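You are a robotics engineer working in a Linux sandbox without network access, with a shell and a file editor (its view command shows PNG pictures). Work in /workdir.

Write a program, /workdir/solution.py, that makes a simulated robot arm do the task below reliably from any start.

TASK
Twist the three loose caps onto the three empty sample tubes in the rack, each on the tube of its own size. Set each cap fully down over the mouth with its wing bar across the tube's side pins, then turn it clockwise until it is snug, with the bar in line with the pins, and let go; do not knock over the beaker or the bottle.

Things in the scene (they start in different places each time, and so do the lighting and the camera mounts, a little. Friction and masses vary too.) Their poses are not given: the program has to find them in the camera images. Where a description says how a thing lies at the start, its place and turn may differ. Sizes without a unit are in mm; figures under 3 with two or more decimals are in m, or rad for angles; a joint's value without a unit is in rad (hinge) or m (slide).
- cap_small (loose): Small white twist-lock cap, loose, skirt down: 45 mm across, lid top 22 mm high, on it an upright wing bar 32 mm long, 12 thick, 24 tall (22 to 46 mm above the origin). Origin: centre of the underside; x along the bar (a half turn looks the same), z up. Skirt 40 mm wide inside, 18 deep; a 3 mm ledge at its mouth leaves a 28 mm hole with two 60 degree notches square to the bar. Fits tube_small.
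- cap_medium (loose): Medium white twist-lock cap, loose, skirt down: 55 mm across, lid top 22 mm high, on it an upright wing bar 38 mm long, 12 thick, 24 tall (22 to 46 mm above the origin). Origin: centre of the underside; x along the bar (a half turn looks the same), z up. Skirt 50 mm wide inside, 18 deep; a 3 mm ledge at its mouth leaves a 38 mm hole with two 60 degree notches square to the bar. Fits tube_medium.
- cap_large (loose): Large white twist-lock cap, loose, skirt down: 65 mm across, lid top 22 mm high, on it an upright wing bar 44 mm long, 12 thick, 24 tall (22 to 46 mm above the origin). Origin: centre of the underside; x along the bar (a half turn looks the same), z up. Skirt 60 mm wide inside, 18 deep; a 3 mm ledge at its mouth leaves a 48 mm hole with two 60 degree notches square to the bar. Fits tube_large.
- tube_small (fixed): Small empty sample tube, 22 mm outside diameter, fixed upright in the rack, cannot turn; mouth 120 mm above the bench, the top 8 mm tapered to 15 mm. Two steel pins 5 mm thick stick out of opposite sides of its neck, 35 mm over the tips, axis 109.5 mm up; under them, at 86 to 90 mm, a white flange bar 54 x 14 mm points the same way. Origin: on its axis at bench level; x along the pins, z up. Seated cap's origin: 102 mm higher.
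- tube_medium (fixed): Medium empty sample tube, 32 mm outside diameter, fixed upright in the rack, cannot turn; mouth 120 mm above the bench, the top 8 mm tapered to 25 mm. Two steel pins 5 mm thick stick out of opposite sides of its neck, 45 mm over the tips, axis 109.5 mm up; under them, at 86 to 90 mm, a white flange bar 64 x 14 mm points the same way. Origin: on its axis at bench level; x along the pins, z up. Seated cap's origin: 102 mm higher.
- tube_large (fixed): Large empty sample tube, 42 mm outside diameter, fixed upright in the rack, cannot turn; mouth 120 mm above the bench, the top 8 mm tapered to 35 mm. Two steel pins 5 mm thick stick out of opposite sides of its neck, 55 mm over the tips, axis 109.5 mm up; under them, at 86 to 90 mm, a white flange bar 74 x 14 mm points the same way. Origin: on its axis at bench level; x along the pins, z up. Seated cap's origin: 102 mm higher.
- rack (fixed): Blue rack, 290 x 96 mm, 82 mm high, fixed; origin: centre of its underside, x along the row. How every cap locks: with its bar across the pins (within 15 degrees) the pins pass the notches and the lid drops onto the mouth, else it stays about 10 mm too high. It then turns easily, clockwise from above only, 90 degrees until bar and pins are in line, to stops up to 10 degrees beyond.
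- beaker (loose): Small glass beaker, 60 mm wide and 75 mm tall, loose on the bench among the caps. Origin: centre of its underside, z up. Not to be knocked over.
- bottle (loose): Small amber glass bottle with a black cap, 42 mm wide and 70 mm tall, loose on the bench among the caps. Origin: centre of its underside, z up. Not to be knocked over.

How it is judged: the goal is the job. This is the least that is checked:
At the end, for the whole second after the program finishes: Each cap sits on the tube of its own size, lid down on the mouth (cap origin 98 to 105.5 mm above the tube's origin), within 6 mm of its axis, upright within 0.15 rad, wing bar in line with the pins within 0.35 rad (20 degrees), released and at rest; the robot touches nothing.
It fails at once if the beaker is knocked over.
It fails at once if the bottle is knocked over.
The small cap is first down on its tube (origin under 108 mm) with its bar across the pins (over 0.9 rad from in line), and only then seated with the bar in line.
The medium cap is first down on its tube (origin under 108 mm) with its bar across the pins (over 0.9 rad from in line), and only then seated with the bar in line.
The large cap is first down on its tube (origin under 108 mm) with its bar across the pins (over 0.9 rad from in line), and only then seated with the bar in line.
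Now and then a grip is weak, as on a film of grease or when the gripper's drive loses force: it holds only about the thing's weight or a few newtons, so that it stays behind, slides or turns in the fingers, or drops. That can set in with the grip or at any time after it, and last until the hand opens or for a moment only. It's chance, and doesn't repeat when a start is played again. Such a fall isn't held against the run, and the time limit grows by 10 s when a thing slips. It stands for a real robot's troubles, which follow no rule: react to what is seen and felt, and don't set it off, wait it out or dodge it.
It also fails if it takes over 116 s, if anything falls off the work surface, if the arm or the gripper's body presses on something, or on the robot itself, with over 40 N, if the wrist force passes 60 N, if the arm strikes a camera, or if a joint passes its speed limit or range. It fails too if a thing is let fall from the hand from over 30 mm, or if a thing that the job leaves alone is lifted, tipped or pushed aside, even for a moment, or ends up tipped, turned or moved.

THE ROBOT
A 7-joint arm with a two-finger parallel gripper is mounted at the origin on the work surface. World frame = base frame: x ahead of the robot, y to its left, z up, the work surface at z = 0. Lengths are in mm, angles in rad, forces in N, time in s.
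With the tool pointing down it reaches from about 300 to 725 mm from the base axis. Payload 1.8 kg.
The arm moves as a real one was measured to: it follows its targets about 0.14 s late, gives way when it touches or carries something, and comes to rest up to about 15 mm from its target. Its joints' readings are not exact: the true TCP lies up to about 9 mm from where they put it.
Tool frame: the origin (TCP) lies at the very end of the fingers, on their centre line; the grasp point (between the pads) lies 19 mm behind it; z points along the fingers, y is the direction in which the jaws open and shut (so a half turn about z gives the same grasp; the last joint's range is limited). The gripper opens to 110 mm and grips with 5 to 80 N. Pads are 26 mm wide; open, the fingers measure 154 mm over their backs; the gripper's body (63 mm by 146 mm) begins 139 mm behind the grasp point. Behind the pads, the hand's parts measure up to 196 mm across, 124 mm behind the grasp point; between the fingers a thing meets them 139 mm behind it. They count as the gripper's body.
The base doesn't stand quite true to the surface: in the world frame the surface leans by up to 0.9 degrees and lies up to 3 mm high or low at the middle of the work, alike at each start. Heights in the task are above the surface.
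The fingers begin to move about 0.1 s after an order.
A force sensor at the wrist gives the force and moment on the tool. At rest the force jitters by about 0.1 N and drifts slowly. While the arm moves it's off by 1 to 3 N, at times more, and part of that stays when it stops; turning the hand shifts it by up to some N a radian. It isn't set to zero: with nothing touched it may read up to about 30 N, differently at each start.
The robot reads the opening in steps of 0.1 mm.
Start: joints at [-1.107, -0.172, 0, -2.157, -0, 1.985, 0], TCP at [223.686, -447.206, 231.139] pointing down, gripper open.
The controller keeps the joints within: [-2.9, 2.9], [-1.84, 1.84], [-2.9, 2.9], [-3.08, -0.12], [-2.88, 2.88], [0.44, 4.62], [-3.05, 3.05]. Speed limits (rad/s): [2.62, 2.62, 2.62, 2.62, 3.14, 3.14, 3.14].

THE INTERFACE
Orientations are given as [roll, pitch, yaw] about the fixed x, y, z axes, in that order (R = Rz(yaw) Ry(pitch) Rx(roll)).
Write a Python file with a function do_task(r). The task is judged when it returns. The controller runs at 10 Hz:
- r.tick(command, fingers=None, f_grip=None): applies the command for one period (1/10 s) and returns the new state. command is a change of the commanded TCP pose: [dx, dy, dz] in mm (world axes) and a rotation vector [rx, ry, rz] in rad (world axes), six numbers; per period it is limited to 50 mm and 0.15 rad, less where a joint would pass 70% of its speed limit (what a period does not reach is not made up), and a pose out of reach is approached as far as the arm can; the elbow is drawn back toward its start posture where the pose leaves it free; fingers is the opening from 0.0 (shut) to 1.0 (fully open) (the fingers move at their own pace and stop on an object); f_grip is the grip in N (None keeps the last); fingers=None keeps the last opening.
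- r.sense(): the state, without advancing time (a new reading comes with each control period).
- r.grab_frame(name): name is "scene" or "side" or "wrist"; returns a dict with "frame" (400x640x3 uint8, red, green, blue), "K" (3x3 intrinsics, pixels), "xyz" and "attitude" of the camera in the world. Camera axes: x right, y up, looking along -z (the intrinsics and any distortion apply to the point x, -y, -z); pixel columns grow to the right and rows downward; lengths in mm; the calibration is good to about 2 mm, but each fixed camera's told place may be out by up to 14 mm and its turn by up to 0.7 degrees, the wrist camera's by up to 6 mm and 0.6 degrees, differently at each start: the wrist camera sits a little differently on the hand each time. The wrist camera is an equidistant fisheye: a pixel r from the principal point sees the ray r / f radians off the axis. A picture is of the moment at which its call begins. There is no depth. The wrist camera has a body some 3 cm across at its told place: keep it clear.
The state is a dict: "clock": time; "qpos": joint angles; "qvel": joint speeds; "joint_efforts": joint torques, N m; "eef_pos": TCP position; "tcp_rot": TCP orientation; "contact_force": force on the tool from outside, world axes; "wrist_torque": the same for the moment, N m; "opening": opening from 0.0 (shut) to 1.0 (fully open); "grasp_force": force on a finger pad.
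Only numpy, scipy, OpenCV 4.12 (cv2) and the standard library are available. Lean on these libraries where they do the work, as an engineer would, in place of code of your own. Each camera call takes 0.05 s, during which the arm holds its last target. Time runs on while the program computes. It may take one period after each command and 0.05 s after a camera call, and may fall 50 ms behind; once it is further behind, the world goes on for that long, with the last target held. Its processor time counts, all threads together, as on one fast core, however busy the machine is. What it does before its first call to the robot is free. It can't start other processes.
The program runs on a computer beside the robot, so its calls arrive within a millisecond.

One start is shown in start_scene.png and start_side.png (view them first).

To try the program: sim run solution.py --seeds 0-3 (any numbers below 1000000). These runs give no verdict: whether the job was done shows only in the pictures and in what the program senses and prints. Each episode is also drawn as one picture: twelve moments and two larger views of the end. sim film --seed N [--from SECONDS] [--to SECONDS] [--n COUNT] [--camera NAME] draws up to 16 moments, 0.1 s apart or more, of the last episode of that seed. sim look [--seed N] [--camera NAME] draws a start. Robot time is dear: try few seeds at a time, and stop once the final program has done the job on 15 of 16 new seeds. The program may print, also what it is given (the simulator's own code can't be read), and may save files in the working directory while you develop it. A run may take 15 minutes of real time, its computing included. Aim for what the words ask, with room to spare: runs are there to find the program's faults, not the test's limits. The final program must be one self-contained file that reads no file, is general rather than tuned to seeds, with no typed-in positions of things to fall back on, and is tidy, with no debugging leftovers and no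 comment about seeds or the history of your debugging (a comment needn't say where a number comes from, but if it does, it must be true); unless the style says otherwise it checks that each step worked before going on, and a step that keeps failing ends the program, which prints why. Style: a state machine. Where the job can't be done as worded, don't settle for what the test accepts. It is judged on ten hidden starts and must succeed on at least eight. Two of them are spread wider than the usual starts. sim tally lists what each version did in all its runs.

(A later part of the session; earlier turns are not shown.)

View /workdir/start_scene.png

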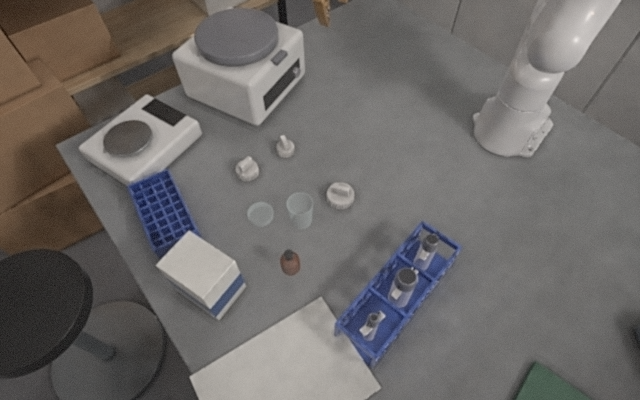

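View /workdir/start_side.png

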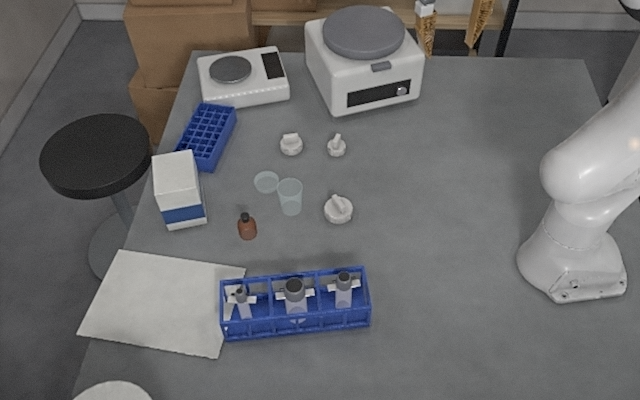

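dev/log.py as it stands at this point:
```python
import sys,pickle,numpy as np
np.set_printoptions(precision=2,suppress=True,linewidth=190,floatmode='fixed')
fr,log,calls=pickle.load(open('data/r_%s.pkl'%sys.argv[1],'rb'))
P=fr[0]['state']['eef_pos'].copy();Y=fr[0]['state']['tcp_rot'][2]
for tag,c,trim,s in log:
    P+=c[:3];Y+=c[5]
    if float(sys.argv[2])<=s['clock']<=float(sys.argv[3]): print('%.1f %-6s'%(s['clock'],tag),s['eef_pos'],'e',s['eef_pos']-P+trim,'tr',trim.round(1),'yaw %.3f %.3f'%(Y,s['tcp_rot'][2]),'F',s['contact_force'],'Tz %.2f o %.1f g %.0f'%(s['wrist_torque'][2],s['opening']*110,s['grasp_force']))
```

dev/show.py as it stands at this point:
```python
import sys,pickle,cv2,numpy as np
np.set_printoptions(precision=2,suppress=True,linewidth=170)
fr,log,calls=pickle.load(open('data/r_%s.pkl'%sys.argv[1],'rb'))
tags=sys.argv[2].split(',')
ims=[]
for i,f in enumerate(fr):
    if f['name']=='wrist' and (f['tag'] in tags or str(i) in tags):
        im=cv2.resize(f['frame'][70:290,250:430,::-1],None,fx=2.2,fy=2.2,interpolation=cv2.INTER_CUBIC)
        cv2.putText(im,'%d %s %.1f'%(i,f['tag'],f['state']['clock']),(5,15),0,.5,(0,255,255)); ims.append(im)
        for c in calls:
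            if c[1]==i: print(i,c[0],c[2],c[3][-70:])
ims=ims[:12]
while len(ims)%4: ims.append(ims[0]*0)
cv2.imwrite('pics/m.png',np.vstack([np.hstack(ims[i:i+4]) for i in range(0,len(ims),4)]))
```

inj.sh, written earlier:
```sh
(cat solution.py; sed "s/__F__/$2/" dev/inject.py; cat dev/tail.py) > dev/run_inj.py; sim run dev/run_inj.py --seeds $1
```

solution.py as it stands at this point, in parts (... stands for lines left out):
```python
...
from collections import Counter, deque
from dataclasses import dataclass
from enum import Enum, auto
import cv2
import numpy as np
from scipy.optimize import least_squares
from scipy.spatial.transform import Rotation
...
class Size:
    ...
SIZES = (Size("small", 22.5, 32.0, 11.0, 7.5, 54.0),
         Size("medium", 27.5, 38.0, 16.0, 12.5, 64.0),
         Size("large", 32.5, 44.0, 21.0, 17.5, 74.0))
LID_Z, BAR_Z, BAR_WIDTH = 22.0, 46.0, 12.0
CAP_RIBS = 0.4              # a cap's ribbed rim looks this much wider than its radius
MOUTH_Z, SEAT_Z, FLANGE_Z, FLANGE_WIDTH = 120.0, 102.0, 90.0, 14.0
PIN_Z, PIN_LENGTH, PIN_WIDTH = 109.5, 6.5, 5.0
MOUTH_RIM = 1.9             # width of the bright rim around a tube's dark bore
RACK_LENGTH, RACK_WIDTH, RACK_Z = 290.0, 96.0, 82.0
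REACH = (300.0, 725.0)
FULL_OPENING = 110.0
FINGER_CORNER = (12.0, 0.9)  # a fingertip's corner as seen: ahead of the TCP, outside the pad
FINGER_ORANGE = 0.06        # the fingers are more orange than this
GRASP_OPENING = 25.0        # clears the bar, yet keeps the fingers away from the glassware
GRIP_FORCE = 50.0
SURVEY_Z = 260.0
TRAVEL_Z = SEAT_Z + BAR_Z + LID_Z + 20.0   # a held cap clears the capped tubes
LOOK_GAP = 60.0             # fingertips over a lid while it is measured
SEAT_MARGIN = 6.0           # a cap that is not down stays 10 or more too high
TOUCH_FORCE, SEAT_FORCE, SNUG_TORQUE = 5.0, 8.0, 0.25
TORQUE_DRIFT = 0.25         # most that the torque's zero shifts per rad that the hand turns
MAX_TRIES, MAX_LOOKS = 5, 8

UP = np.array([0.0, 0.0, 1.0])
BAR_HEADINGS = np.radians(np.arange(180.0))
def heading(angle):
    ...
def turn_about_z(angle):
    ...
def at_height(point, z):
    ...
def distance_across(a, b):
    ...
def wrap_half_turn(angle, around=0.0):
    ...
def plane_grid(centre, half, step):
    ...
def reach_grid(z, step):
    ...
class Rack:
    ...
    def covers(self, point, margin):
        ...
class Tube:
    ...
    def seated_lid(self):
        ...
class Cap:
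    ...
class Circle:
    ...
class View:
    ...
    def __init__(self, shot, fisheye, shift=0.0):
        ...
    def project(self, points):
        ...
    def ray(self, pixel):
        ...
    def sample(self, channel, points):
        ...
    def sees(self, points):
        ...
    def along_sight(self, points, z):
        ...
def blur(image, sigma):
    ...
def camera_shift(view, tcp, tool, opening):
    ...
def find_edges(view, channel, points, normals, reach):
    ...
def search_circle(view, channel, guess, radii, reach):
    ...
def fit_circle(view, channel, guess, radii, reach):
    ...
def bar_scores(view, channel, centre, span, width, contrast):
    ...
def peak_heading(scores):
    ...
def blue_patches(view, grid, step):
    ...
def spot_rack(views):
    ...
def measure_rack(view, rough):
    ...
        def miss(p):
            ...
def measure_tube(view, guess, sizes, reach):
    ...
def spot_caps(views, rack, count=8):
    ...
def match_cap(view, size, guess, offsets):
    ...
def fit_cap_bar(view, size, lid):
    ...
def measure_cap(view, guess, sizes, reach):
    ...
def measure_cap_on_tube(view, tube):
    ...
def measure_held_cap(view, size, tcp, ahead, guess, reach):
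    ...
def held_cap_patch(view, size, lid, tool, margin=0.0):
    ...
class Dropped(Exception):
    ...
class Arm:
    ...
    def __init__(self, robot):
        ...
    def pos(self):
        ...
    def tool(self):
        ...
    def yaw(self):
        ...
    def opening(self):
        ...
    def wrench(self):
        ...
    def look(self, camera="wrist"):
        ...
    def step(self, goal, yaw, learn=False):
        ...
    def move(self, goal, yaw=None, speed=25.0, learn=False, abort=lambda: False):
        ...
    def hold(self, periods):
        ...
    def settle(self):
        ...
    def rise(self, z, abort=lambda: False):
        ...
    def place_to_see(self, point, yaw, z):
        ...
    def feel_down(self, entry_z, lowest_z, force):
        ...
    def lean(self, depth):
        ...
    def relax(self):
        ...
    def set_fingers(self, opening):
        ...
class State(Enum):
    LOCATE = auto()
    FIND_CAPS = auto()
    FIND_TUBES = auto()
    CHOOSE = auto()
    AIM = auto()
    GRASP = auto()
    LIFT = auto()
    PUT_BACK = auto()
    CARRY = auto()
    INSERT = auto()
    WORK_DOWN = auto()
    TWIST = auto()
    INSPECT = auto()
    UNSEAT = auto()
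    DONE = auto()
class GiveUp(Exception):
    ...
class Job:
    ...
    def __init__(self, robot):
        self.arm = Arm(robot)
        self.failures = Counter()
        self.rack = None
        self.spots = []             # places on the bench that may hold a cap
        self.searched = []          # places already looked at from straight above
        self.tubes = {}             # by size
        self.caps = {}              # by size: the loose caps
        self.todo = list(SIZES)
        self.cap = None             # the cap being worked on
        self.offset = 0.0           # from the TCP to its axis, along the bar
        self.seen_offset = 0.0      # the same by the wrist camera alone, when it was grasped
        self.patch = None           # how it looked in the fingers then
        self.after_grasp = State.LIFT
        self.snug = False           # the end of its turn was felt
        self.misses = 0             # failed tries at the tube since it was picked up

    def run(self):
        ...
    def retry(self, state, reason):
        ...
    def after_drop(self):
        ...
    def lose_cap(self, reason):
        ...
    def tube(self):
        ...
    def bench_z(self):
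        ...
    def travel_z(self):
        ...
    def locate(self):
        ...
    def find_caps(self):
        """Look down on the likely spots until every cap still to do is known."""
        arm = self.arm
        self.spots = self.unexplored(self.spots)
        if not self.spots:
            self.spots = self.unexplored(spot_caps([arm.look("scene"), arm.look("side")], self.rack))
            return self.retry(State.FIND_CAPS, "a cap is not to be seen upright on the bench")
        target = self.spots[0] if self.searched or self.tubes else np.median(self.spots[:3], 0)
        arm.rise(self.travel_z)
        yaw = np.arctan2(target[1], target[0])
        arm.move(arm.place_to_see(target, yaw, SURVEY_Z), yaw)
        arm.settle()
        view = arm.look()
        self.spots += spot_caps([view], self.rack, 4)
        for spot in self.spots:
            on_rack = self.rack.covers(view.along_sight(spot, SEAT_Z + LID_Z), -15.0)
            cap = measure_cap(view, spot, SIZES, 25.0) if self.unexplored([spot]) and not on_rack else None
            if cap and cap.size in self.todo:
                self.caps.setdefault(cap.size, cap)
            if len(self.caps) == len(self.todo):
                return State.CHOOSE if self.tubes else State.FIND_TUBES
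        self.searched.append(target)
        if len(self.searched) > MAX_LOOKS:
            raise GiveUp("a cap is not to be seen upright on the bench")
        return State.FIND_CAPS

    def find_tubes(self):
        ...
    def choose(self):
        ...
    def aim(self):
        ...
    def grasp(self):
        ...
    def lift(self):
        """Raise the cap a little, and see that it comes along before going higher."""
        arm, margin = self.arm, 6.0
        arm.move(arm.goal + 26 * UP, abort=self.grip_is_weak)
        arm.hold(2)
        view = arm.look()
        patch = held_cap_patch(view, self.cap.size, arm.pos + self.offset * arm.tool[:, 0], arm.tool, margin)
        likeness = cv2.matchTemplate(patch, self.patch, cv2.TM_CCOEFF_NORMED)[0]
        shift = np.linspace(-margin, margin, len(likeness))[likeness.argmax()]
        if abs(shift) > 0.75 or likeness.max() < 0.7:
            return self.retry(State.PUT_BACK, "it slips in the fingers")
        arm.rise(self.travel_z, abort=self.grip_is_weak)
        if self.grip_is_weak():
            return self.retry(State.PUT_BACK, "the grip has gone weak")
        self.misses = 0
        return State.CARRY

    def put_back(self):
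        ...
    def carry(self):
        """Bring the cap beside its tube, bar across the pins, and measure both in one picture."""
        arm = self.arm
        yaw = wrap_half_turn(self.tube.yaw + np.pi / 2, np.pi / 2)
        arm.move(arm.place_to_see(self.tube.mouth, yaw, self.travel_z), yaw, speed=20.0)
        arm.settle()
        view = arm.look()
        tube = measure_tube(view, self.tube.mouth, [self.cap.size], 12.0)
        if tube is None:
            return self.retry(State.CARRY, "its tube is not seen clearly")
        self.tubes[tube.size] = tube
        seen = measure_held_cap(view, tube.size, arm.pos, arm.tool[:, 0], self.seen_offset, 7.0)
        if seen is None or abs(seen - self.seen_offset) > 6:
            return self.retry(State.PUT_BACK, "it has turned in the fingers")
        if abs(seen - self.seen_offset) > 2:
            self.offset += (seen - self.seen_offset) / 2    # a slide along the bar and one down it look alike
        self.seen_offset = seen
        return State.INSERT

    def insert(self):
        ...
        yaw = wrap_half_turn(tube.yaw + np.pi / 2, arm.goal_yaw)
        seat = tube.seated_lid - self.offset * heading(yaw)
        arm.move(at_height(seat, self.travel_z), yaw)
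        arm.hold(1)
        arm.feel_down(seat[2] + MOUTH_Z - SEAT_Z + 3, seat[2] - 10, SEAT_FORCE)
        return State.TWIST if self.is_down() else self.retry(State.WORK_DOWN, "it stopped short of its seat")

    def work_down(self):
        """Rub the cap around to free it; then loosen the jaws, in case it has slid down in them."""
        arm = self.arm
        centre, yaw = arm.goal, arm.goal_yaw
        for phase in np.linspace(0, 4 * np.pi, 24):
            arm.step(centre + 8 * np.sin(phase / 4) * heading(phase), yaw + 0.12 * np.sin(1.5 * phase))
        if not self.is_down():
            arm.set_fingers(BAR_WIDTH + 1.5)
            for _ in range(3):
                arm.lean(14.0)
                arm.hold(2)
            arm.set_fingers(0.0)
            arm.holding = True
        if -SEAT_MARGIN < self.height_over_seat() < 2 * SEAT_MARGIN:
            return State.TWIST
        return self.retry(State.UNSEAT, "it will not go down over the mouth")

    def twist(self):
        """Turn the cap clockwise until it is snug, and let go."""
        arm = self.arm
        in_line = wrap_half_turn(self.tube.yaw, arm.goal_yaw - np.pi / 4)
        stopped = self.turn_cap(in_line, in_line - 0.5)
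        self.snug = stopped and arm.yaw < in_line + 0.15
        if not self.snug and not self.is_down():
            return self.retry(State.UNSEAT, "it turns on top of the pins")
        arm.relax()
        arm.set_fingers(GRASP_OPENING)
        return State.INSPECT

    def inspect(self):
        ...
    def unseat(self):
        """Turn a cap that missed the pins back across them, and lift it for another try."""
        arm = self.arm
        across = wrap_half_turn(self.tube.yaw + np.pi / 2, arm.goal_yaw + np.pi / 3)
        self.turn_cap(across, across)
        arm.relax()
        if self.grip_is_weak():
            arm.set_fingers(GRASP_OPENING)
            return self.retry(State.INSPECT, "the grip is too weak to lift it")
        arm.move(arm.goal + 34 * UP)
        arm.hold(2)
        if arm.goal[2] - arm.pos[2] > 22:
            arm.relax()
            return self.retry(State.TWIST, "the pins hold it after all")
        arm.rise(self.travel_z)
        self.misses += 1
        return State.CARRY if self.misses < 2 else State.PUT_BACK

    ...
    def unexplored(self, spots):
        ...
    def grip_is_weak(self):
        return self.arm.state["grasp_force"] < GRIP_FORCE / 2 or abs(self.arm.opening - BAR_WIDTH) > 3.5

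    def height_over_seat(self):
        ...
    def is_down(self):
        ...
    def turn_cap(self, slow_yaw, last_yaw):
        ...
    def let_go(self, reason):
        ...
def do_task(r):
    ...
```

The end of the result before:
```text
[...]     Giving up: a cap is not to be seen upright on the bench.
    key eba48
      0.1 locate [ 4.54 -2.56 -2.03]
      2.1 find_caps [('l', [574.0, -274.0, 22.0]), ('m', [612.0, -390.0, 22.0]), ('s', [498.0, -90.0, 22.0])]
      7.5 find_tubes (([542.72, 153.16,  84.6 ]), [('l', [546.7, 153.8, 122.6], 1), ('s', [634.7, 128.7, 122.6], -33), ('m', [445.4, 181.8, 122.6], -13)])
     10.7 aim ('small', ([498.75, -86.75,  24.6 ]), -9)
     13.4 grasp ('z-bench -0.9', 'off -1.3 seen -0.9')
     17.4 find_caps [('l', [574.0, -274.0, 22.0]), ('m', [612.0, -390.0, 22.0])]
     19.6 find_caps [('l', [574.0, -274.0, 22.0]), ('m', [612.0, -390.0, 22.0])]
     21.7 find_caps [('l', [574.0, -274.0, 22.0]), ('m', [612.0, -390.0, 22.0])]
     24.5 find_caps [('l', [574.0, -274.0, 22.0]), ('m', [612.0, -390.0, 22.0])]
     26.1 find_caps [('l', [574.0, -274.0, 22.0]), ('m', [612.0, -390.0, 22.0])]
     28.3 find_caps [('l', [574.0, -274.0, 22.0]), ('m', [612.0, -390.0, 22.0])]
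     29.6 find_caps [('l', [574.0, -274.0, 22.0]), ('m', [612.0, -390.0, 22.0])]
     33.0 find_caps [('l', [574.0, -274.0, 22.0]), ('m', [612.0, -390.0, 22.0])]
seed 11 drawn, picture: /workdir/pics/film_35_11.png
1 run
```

```bash
cd /workdir; sim film --seed 11 --from 15.4 --to 17.0 --n 9 --camera side; sim film --seed 10 --from 24 --to 58 --n 12 --camera side;  python3 dev/log.py adafd 25 36 | awk 'NR%3==0'| cut -c1-170; python3 dev/log.py adafd 94 101 | awk 'NR%3==0'| cut -c1-170; python3 dev/show.py eba48 find_caps >/dev/null; ls -t pics | head -4
```

```text
picture: /workdir/pics/part_1_11.png
picture: /workdir/pics/part_2_10.png
25.2 work_down [675.85 135.43 145.64] e [ 2.18 -0.00 10.26] tr [ 1.80 -1.40  0.00] yaw 1.328 1.253 F [-1.58  6.85 12.51] Tz 0.14 o 9.1 g 51
25.5 work_down [676.06 135.62 145.59] e [ 5.72 -2.64 10.21] tr [ 1.80 -1.40  0.00] yaw 1.224 1.303 F [ 0.13  6.18 13.85] Tz 0.19 o 9.1 g 51
25.8 work_down [679.40 134.95 145.65] e [11.73  4.21 10.27] tr [ 1.80 -1.40  0.00] yaw 1.178 1.171 F [ 1.20  8.60 12.97] Tz 0.16 o 9.1 g 51
26.1 work_down [679.41 134.09 145.68] e [ 1.32  4.95 10.30] tr [ 1.80 -1.40  0.00] yaw 1.353 1.296 F [ 1.41  8.87 12.70] Tz 0.17 o 9.1 g 51
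26.4 work_down [679.97 133.34 145.77] e [ 1.88 -7.26 10.39] tr [ 1.80 -1.40  0.00] yaw 1.127 1.234 F [ 2.54  6.64 10.99] Tz 0.22 o 9.1 g 51
26.7 work_down [679.36 135.88 145.54] e [11.68 -3.11 10.16] tr [ 1.80 -1.40  0.00] yaw 1.302 1.198 F [ 1.79  5.77 13.27] Tz 0.16 o 9.1 g 51
27.0 work_down [678.55 136.55 145.61] e [ 8.21  5.08 10.23] tr [ 1.80 -1.40  0.00] yaw 1.256 1.310 F [ 1.21  8.66 12.78] Tz 0.18 o 9.1 g 51
27.3 work_down [680.19 132.70 145.82] e [ 6.51 -1.60 10.45] tr [ 1.80 -1.40  0.00] yaw 1.152 1.176 F [ 2.90  8.64 10.84] Tz 0.17 o 9.1 g 51
27.6 work_down [679.30 132.97 144.76] e [ 6.56 -1.90  9.38] tr [ 1.80 -1.40  0.00] yaw 1.240 1.217 F [2.24 7.92 5.34] Tz 0.20 o 13.0 g 0
27.9 work_down [675.91 132.33 134.08] e [ 3.17 -2.54  7.87] tr [ 1.80 -1.40  0.00] yaw 1.240 1.226 F [ 0.74  6.57 10.90] Tz 0.19 o 13.5 g 2
28.2 work_down [676.22 132.40 133.52] e [ 3.48 -2.47 13.42] tr [ 1.80 -1.40  0.00] yaw 1.240 1.226 F [ 0.20  6.27 12.81] Tz 0.19 o 13.5 g 3
28.5 work_down [676.28 132.42 133.40] e [ 3.54 -2.45 14.01] tr [ 1.80 -1.40  0.00] yaw 1.240 1.226 F [ 0.68  6.26 13.02] Tz 0.20 o 13.5 g 3
28.8 work_down [676.56 132.48 133.25] e [ 3.82 -2.39 13.86] tr [ 1.80 -1.40  0.00] yaw 1.240 1.226 F [ 0.63  6.90 12.90] Tz 0.15 o 8.4 g 51
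29.1 twist  [676.59 132.37 133.25] e [ 3.75 -2.46  8.00] tr [ 1.80 -1.40  0.00] yaw 1.140 1.221 F [ 1.24  7.49 12.08] Tz 0.21 o 8.4 g 51
29.4 twist  [677.95 131.27 133.58] e [ 4.86 -3.40  8.33] tr [ 1.80 -1.40  0.00] yaw 0.840 0.997 F [2.53 7.35 9.41] Tz 0.19 o 8.4 g 51
29.7 twist  [679.11 129.83 133.89] e [ 5.83 -4.61  8.64] tr [ 1.80 -1.40  0.00] yaw 0.540 0.702 F [1.85 7.55 7.80] Tz 0.09 o 8.4 g 51
30.0 twist  [680.02 128.21 134.09] e [ 6.62 -5.94  8.84] tr [ 1.80 -1.40  0.00] yaw 0.240 0.402 F [2.42 6.45 9.71] Tz 0.01 o 8.4 g 51
30.3 twist  [680.51 126.61 134.36] e [ 7.09 -7.24  9.11] tr [ 1.80 -1.40  0.00] yaw -0.060 0.102 F [3.30 6.75 8.30] Tz -0.07 o 8.4 g 51
30.6 twist  [681.00 124.44 134.42] e [ 7.61 -9.20  9.17] tr [ 1.80 -1.40  0.00] yaw -0.269 -0.167 F [2.59 6.70 8.40] Tz -0.13 o 8.4 g 51
30.9 twist  [681.14 123.70 134.44] e [ 7.77 -9.88  9.19] tr [ 1.80 -1.40  0.00] yaw -0.344 -0.285 F [1.74 5.56 8.73] Tz -0.15 o 8.4 g 51
31.2 twist  [681.19 123.24 134.42] e [  7.85 -10.26   9.17] tr [ 1.80 -1.40  0.00] yaw -0.419 -0.363 F [1.59 4.97 9.44] Tz -0.15 o 8.4 g 51
31.5 twist  [681.22 122.80 134.39] e [  7.92 -10.63   9.14] tr [ 1.80 -1.40  0.00] yaw -0.494 -0.439 F [ 0.40  3.84 10.17] Tz -0.16 o 8.4 g 51
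31.8 twist  [681.22 122.29 134.36] e [  7.96 -11.08   9.11] tr [ 1.80 -1.40  0.00] yaw -0.569 -0.515 F [ 0.74  3.35 11.15] Tz -0.16 o 8.4 g 51
32.1 twist  [681.14 121.67 134.32] e [  7.92 -11.64   9.06] tr [ 1.80 -1.40  0.00] yaw -0.644 -0.591 F [-0.05  3.53 12.20] Tz -0.17 o 8.4 g 51
32.4 twist  [681.02 121.08 134.26] e [  7.85 -12.17   9.00] tr [ 1.80 -1.40  0.00] yaw -0.719 -0.666 F [ 0.15  3.70 12.61] Tz -0.17 o 8.4 g 51
32.7 twist  [680.85 120.48 134.19] e [  7.73 -12.72   8.93] tr [ 1.80 -1.40  0.00] yaw -0.794 -0.742 F [-0.23  3.82 13.48] Tz -0.17 o 8.4 g 51
33.0 unseat [680.60 119.95 134.17] e [  7.51 -13.20   8.03] tr [ 1.80 -1.40  0.00] yaw -0.844 -0.813 F [-0.60  2.75 13.47] Tz -0.18 o 8.4 g 51
33.3 unseat [680.30 120.59 134.09] e [  7.02 -12.80   7.94] tr [ 1.80 -1.40  0.00] yaw -0.544 -0.689 F [ 1.69  4.19 12.75] Tz -0.26 o 8.4 g 51
33.6 unseat [681.03 122.28 133.95] e [  7.64 -11.39   7.80] tr [ 1.80 -1.40  0.00] yaw -0.244 -0.403 F [ 2.05  4.14 13.29] Tz -0.23 o 8.4 g 51
33.9 unseat [681.17 124.83 133.93] e [ 7.75 -9.14  7.78] tr [ 1.80 -1.40  0.00] yaw 0.056 -0.103 F [ 2.63  4.79 11.71] Tz -0.16 o 8.4 g 51
34.2 unseat [680.81 127.44 134.05] e [ 7.45 -6.82  7.90] tr [ 1.80 -1.40  0.00] yaw 0.356 0.197 F [ 0.20  5.39 11.50] Tz -0.09 o 8.4 g 51
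34.5 unseat [679.97 129.30 133.98] e [ 6.76 -5.23  7.83] tr [ 1.80 -1.40  0.00] yaw 0.656 0.497 F [ 1.23  5.02 10.39] Tz -0.01 o 8.4 g 51
34.8 unseat [679.20 130.64 133.78] e [ 6.20 -4.10  7.63] tr [ 1.80 -1.40  0.00] yaw 0.956 0.796 F [1.65 5.14 8.48] Tz 0.04 o 8.4 g 51
35.1 unseat [677.87 131.88 133.56] e [ 5.06 -2.97  7.41] tr [ 1.80 -1.40  0.00] yaw 1.174 1.069 F [0.65 4.48 9.33] Tz 0.13 o 8.4 g 51
35.4 unseat [677.02 132.40 133.45] e [ 4.29 -2.47  7.30] tr [ 1.80 -1.40  0.00] yaw 1.250 1.193 F [ 0.14  6.27 10.53] Tz 0.12 o 8.4 g 51
35.7 unseat [677.19 132.22 133.90] e [ 0.17 -0.18  0.45] tr [0.00 0.00 0.00] yaw 1.193 1.207 F [2.33 7.66 6.46] Tz 0.19 o 22.2 g 1
36.0 inspect [677.50 130.52 133.81] e [ 0.47 -1.88 -2.90] tr [0.00 0.00 0.00] yaw 1.193 1.205 F [1.97 7.35 5.81] Tz 0.19 o 24.9 g 1
94.2 work_down [580.34 142.07 136.49] e [ 5.21 -2.45 15.11] tr [-0.70  3.90  0.00] yaw 1.099 1.185 F [ 1.88  6.65 12.58] Tz 0.24 o 9.1 g 50
94.5 work_down [581.27 140.96 136.35] e [ 8.82  3.97 14.97] tr [-0.70  3.90  0.00] yaw 1.053 1.049 F [ 1.56  7.58 15.35] Tz 0.16 o 9.1 g 50
94.8 work_down [581.27 141.52 136.38] e [-1.60  6.12 15.00] tr [-0.70  3.90  0.00] yaw 1.228 1.175 F [ 0.72  8.65 12.73] Tz 0.16 o 9.1 g 50
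95.2 work_down [582.15 139.69 135.64] e [-0.72 -7.15 14.26] tr [-0.70  3.90  0.00] yaw 1.002 1.113 F [ 1.62  5.42 15.89] Tz 0.30 o 9.1 g 50
95.5 work_down [582.21 140.62 136.01] e [ 9.76 -4.63 14.63] tr [-0.70  3.90  0.00] yaw 1.178 1.075 F [ 0.16  4.00 17.41] Tz 0.20 o 9.1 g 50
95.8 work_down [581.87 141.29 135.91] e [ 6.74  3.57 14.53] tr [-0.70  3.90  0.00] yaw 1.132 1.189 F [-0.03  7.51 15.53] Tz 0.19 o 9.1 g 50
96.0 work_down [582.32 139.22 135.86] e [ 3.86 -1.33 14.48] tr [-0.70  3.90  0.00] yaw 1.028 1.054 F [-0.17  6.06 17.30] Tz 0.24 o 9.1 g 50
96.3 work_down [582.81 139.94 135.62] e [ 5.28 -1.17 14.24] tr [-0.70  3.90  0.00] yaw 1.115 1.095 F [2.89 6.57 9.62] Tz 0.18 o 12.9 g 3
96.7 work_down [584.64 140.61 134.34] e [ 7.11 -0.51 13.73] tr [-0.70  3.90  0.00] yaw 1.115 1.103 F [ 3.26  6.66 10.95] Tz 0.19 o 13.5 g 4
97.0 work_down [584.65 140.62 134.35] e [ 7.12 -0.49 14.00] tr [-0.70  3.90  0.00] yaw 1.115 1.104 F [ 3.14  6.51 10.88] Tz 0.20 o 13.5 g 4
97.2 work_down [584.63 140.68 134.34] e [ 7.11 -0.44 14.00] tr [-0.70  3.90  0.00] yaw 1.115 1.104 F [ 3.16  6.45 10.74] Tz 0.20 o 13.5 g 4
97.5 work_down [584.17 141.13 134.41] e [ 6.64  0.01 14.06] tr [-0.70  3.90  0.00] yaw 1.115 1.105 F [ 0.70  5.31 16.27] Tz 0.25 o 9.2 g 51
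97.8 twist  [584.08 140.86 134.53] e [ 6.53 -0.25  8.12] tr [-0.70  3.90  0.00] yaw 1.015 1.100 F [ 0.61  6.81 14.78] Tz 0.28 o 9.2 g 51
98.2 twist  [583.65 140.27 135.02] e [ 6.05 -0.79  8.60] tr [-0.70  3.90  0.00] yaw 0.715 0.875 F [ 0.01  6.58 14.94] Tz 0.23 o 9.2 g 51
98.5 twist  [583.01 141.67 134.97] e [5.36 0.68 8.55] tr [-0.70  3.90  0.00] yaw 0.415 0.580 F [ 1.32  6.65 11.10] Tz 0.12 o 9.1 g 51
98.8 twist  [583.07 140.76 134.99] e [ 5.41 -0.18  8.58] tr [-0.70  3.90  0.00] yaw 0.206 0.310 F [-0.27  7.02 14.16] Tz 0.03 o 9.1 g 51
99.0 twist  [582.99 140.79 134.99] e [ 5.33 -0.13  8.57] tr [-0.70  3.90  0.00] yaw 0.131 0.192 F [-0.13  6.89 13.90] Tz -0.01 o 9.1 g 51
99.3 twist  [582.96 140.90 134.99] e [ 5.30 -0.00  8.57] tr [-0.70  3.90  0.00] yaw 0.056 0.114 F [-0.22  7.18 14.09] Tz -0.05 o 9.1 g 51
99.7 twist  [582.93 140.79 135.01] e [ 5.26 -0.10  8.59] tr [-0.70  3.90  0.00] yaw -0.019 0.039 F [ 0.08  7.30 13.98] Tz -0.05 o 9.1 g 51
100.0 twist  [582.80 140.49 135.13] e [ 5.13 -0.37  8.72] tr [-0.70  3.90  0.00] yaw -0.094 -0.036 F [-0.59  6.49 14.14] Tz -0.08 o 9.1 g 51
100.2 twist  [582.68 140.26 135.20] e [ 5.01 -0.59  8.79] tr [-0.70  3.90  0.00] yaw -0.169 -0.112 F [ 0.07  6.09 14.66] Tz -0.09 o 9.1 g 51
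100.5 twist  [582.54 140.05 135.25] e [ 4.88 -0.78  8.84] tr [-0.70  3.90  0.00] yaw -0.244 -0.187 F [ 0.31  6.96 15.06] Tz -0.11 o 9.1 g 51
100.8 twist  [582.42 139.97 135.31] e [ 4.77 -0.85  8.89] tr [-0.70  3.90  0.00] yaw -0.319 -0.262 F [-0.24  6.06 15.34] Tz -0.12 o 9.1 g 51
m.png
part_2_10.png
part_1_11.png
film_35_11.png
```

View /workdir/pics/part_1_11.png

View /workdir/pics/m.png

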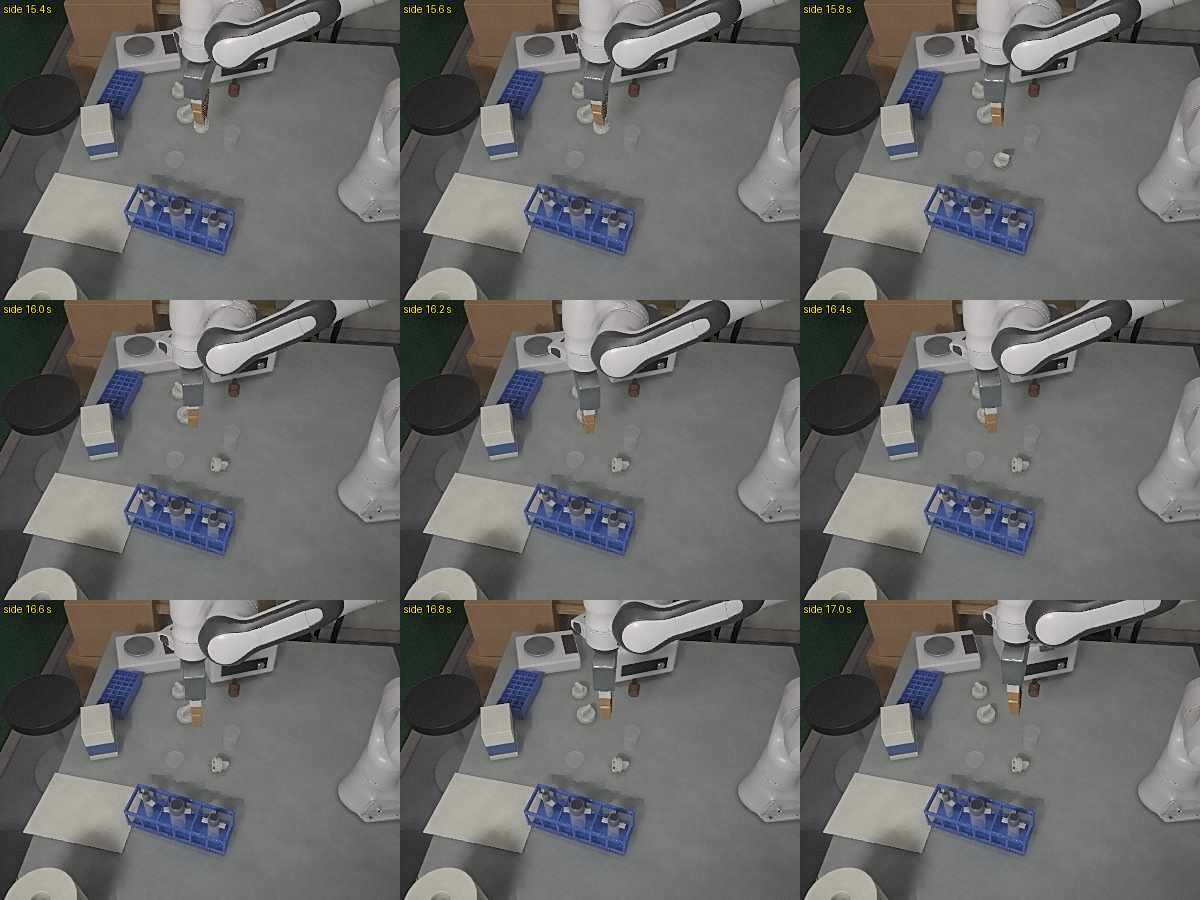

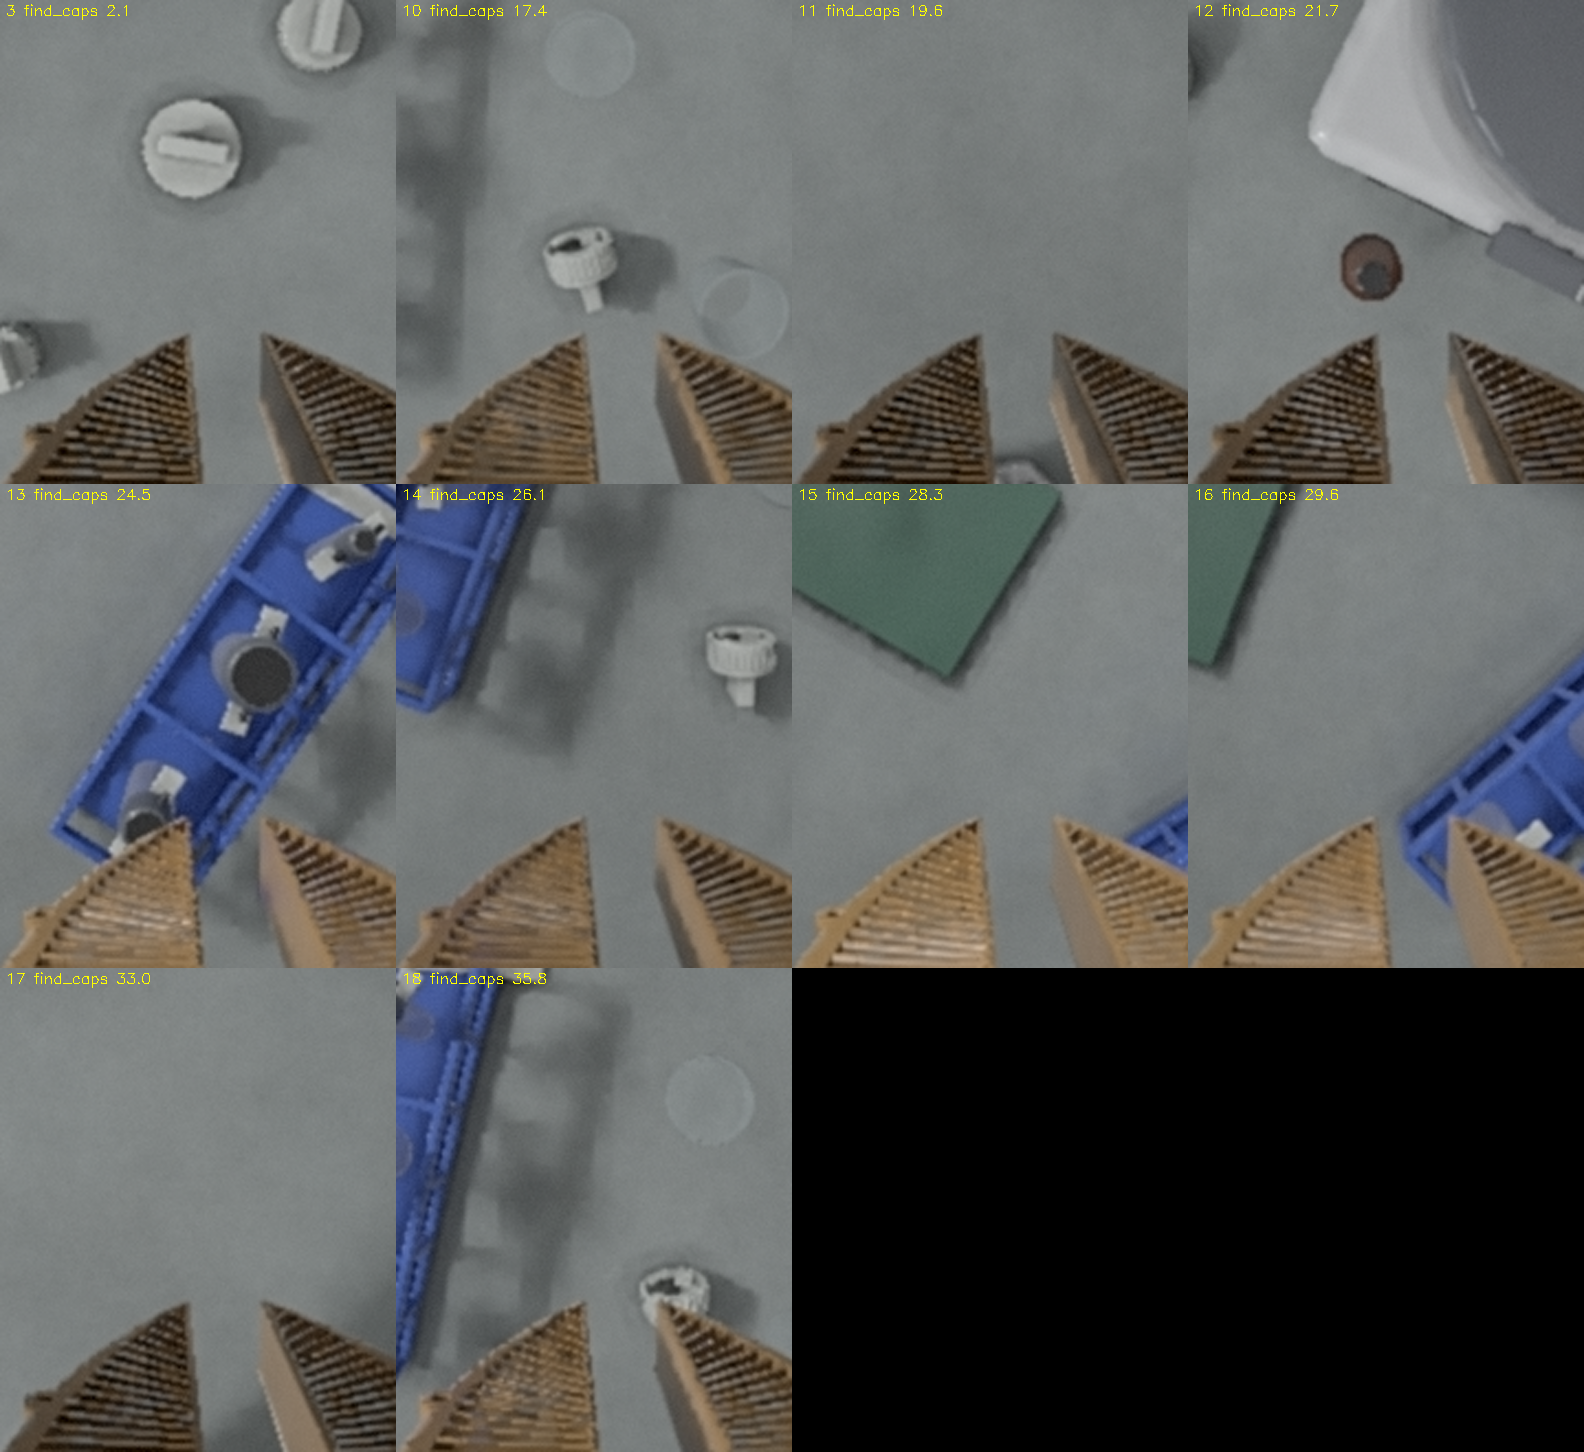

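```bash
cd /workdir; python3 - <<'E'
s=open('solution.py').read()
def rep(a,b,n=1):
    global s
    assert s.count(a)>=1,a
    s=s.replace(a,b)
def between(a,b,new):
    global s
    i=s.index(a); j=s.index(b,i); s=s[:i]+new+s[j:]
between("    def work_down(self)","    def twist(self)",'''    def work_down(self):
        """Rub the cap around to free it. If it is then nearly down, the turn will tell if it locks."""
        arm = self.arm
        centre, yaw = arm.goal, arm.goal_yaw
        for phase in np.linspace(0, 4 * np.pi, 20):
            arm.step(centre + 8 * np.sin(phase / 4) * heading(phase), yaw + 0.12 * np.sin(1.5 * phase))
        arm.hold(2)
        if -SEAT_MARGIN < self.height_over_seat() < 2 * SEAT_MARGIN:
            return State.TWIST
        return self.retry(State.UNSEAT, "it will not go down over the mouth")

''')
rep('''        self.misses += 1
        return State.CARRY if self.misses < 2 else State.PUT_BACK
''','''        return State.PUT_BACK
''')
rep("        self.misses = 0             # failed tries at the tube since it was picked up\n","")
rep("        self.misses = 0\n","")
rep("abs(self.arm.opening - BAR_WIDTH) > 3.5","not BAR_WIDTH / 2 < self.arm.opening < BAR_WIDTH + 3")
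rep('''        self.spots += spot_caps([view], self.rack, 4)
        for spot in self.spots:''','''        for spot in self.spots + spot_caps([view], self.rack):''')
rep("SEAT_MARGIN = 6.0 ","SEAT_MARGIN = 6.5 ")
rep('''        if abs(seen - self.seen_offset) > 2:
            self.offset += (seen - self.seen_offset) / 2    # a slide along the bar and one down it look alike
''','''        if abs(seen - self.seen_offset) > 3:
            self.offset += (seen - self.seen_offset) / 2    # a slide along the bar and one down it look alike
''')
open('solution.py','w').write(s)
E
bash dev/inj.sh 11 "[(0,'weak'),(1,'slide'),(2,'droptube')]"; bash dev/inj.sh 12 "[(0,'miss')]"
```

```text
seed 11: ran (104.45 s)
  peaks (forces smoothed over 0.04 s; joint_speed as a share of its limit): {'wrist_N': 16.24, 'joint_speed': 0.56}
  printed:
    21.1 INJECT weak
    21.1 WEAK in twist [636.42 129.24 128.06] 9.06693844764959
    24.2 WEAK in twist [636.7  127.41 128.31] 9.273940394137412
    27.1 s: small cap: it is not snug and in line yet; next: AIM
    43.3 INJECT slide
    up [ 579.52 -272.92   32.45]
    54.5 s: large cap: it stopped short of its seat; next: WORK_DOWN
    69.8 WEAK in lift [ 614.88 -386.99  135.12] 7.269657428596474
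    69.8 s: medium cap: the grip has gone weak; next: PUT_BACK
    81.7 INJECT droptube
    84.5 WEAK in insert [445.49 182.66 143.62] 0.2380248883855529
    89.0 s: medium cap: it stopped short of its seat; next: WORK_DOWN
    91.2 s: medium cap: it will not go down over the mouth; next: UNSEAT
    91.8 s: medium cap: the grip is too weak to lift it; next: INSPECT
    93.5 s: medium cap: it is not snug and in line yet; next: AIM
    All three caps are locked on their tubes.
    key eba48
      0.1 locate [ 4.54 -2.56 -2.03]
      2.1 find_caps [('l', [574.0, -274.0, 22.0]), ('m', [612.0, -390.0, 22.0]), ('s', [498.0, -90.0, 22.0])]
      7.5 find_tubes (([542.72, 153.16,  84.6 ]), [('l', [546.7, 153.8, 122.6], 1), ('s', [634.7, 128.7, 122.6], -33), ('m', [445.4, 181.8, 122.6], -13)])
     10.7 aim ('small', ([498.75, -86.75,  24.6 ]), -9)
     13.4 grasp ('z-bench -0.9', 'off -1.3 seen -0.9')
     17.0 carry (([634.6 , 128.71, 122.6 ]), 'off -1.3 seen 0.1', -33)
     21.1 insert ('tcp-seat', ([1.67, 0.51, 1.59]))
     25.1 twist past line 19.2 snug False
     27.1 inspect (([0.67, 1.12, 0.6 ]), -7.4)
     28.3 aim ('small', ([635.02, 129.58, 127.2 ]), -23)
     31.1 grasp ('z-bench 103.9', 'off -0.1 seen 1.0')
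     33.1 twist past line 10.2 snug True
     35.1 inspect (([ 0.25,  0.59, -0.54]), -0.6)
     38.5 aim ('large', ([ 575.75, -271.5 ,   24.6 ]), 56)
     41.4 grasp ('z-bench -0.2', 'off -1.2 seen -1.2')
     50.7 carry (([546.56, 153.98, 122.6 ]), 'off -1.2 seen -0.4', 1)
     54.5 insert ('tcp-seat', ([0.91, 1.29, 9.18]))
     56.8 work_down ('tcp-seat', ([1.85, 3.14, 9.06]))
     60.0 twist past line 8.7 snug True
     62.0 inspect (([ 0.72,  1.49, -0.12]), 5.9)
     65.5 aim ('medium', ([ 612.5, -386.5,   24.6]), -38)
     68.2 grasp ('z-bench -0.1', 'off -0.7 seen -0.4')
     73.0 put_back 
     74.0 aim ('medium', ([ 613. , -386.5,   24.6]), -37)
     77.0 grasp ('z-bench -0.6', 'off -1.1 seen -1.0')
     81.7 carry (([445.33, 182.26, 122.6 ]), 'off -1.1 seen -0.5', -13)
     89.0 insert ('tcp-seat', ([ 1.7 ,  1.7 , 16.35]))
     91.2 work_down ('tcp-seat', ([ 2.65,  3.61, 16.26]))
     91.8 unseat 
     93.5 inspect (([2.56, 1.8 , 0.84]), -86.9)
     95.0 aim ('medium', ([448.14, 185.55, 127.44]), 73)
     97.8 grasp ('z-bench 101.9', 'off -1.9 seen -2.4')
    101.1 twist past line 9.9 snug True
    103.1 inspect (([0.81, 1.33, 0.09]), 2.8)
seed 11 drawn, picture: /workdir/pics/film_36_11.png
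1 run
seed 12: ran (83.1 s)
  peaks (forces smoothed over 0.04 s; joint_speed as a share of its limit): {'wrist_N': 12.06, 'joint_speed': 0.6}
  printed:
    16.7 INJECT miss
    19.6 s: medium cap: it stopped short of its seat; next: WORK_DOWN
    21.9 s: medium cap: it will not go down over the mouth; next: UNSEAT
    All three caps are locked on their tubes.
    key 4cbdb
      0.1 locate [-1.66  0.67  3.65]
      2.5 find_caps [('l', [668.0, -269.0, 22.0]), ('m', [668.0, -73.0, 22.0]), ('s', [553.0, -222.0, 22.0])]
      7.9 find_tubes (([545.99, 183.83,  84.2 ]), [('l', [550.9, 187.2, 122.2], -12), ('m', [634.1, 166.6, 122.2], -7), ('s', [449.1, 196.1, 122.2], -29)])
     10.8 aim ('medium', ([667. , -73.5,  24.2]), -69)
     13.4 grasp ('z-bench 1.8', 'off 0.5 seen 0.6')
     16.7 carry (([633.93, 166.65, 122.2 ]), 'off 0.5 seen -0.6', -7)
     19.6 insert ('tcp-seat', ([ 0.4 , 11.35, 20.5 ]))
     21.9 work_down ('tcp-seat', ([ 5.88, 10.65, 20.36]))
     23.2 unseat 
     28.1 put_back 
     29.1 aim ('medium', ([672.75, -72.5 ,  24.2 ]), -71)
     32.2 grasp ('z-bench 2.2', 'off 0.4 seen -0.0')
     35.5 carry (([634.01, 166.62, 122.2 ]), 'off 0.4 seen -0.3', -7)
     39.0 insert ('tcp-seat', ([ 0.51, -0.63,  2.78]))
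     42.0 twist past line 6.3 snug True
     44.0 inspect (([2.4 , 1.65, 2.87]), 2.1)
     47.0 aim ('small', ([ 552.5, -223.5,   24.2]), 2)
     49.8 grasp ('z-bench -0.2', 'off -1.2 seen -0.8')
     53.9 carry (([449.2, 196.2, 122.2]), 'off -1.2 seen 0.2', -29)
     57.4 insert ('tcp-seat', ([1.24, 1.31, 0.93]))
     60.4 twist past line 5.5 snug True
     62.3 inspect (([2.27, 0.61, 1.45]), -1.7)
     66.0 aim ('large', ([ 667.5, -270. ,   24.2]), 84)
     68.7 grasp ('z-bench 1.3', 'off 0.2 seen -0.0')
     72.9 carry (([550.75, 187.29, 122.2 ]), 'off 0.2 seen 1.2', -12)
     76.5 insert ('tcp-seat', ([ 0.87, -0.23,  1.98]))
     79.8 twist past line 9.1 snug True
     81.8 inspect (([2.41, 1.12, 1.85]), 5.5)
seed 12 drawn, picture: /workdir/pics/film_37_12.png
1 run
```

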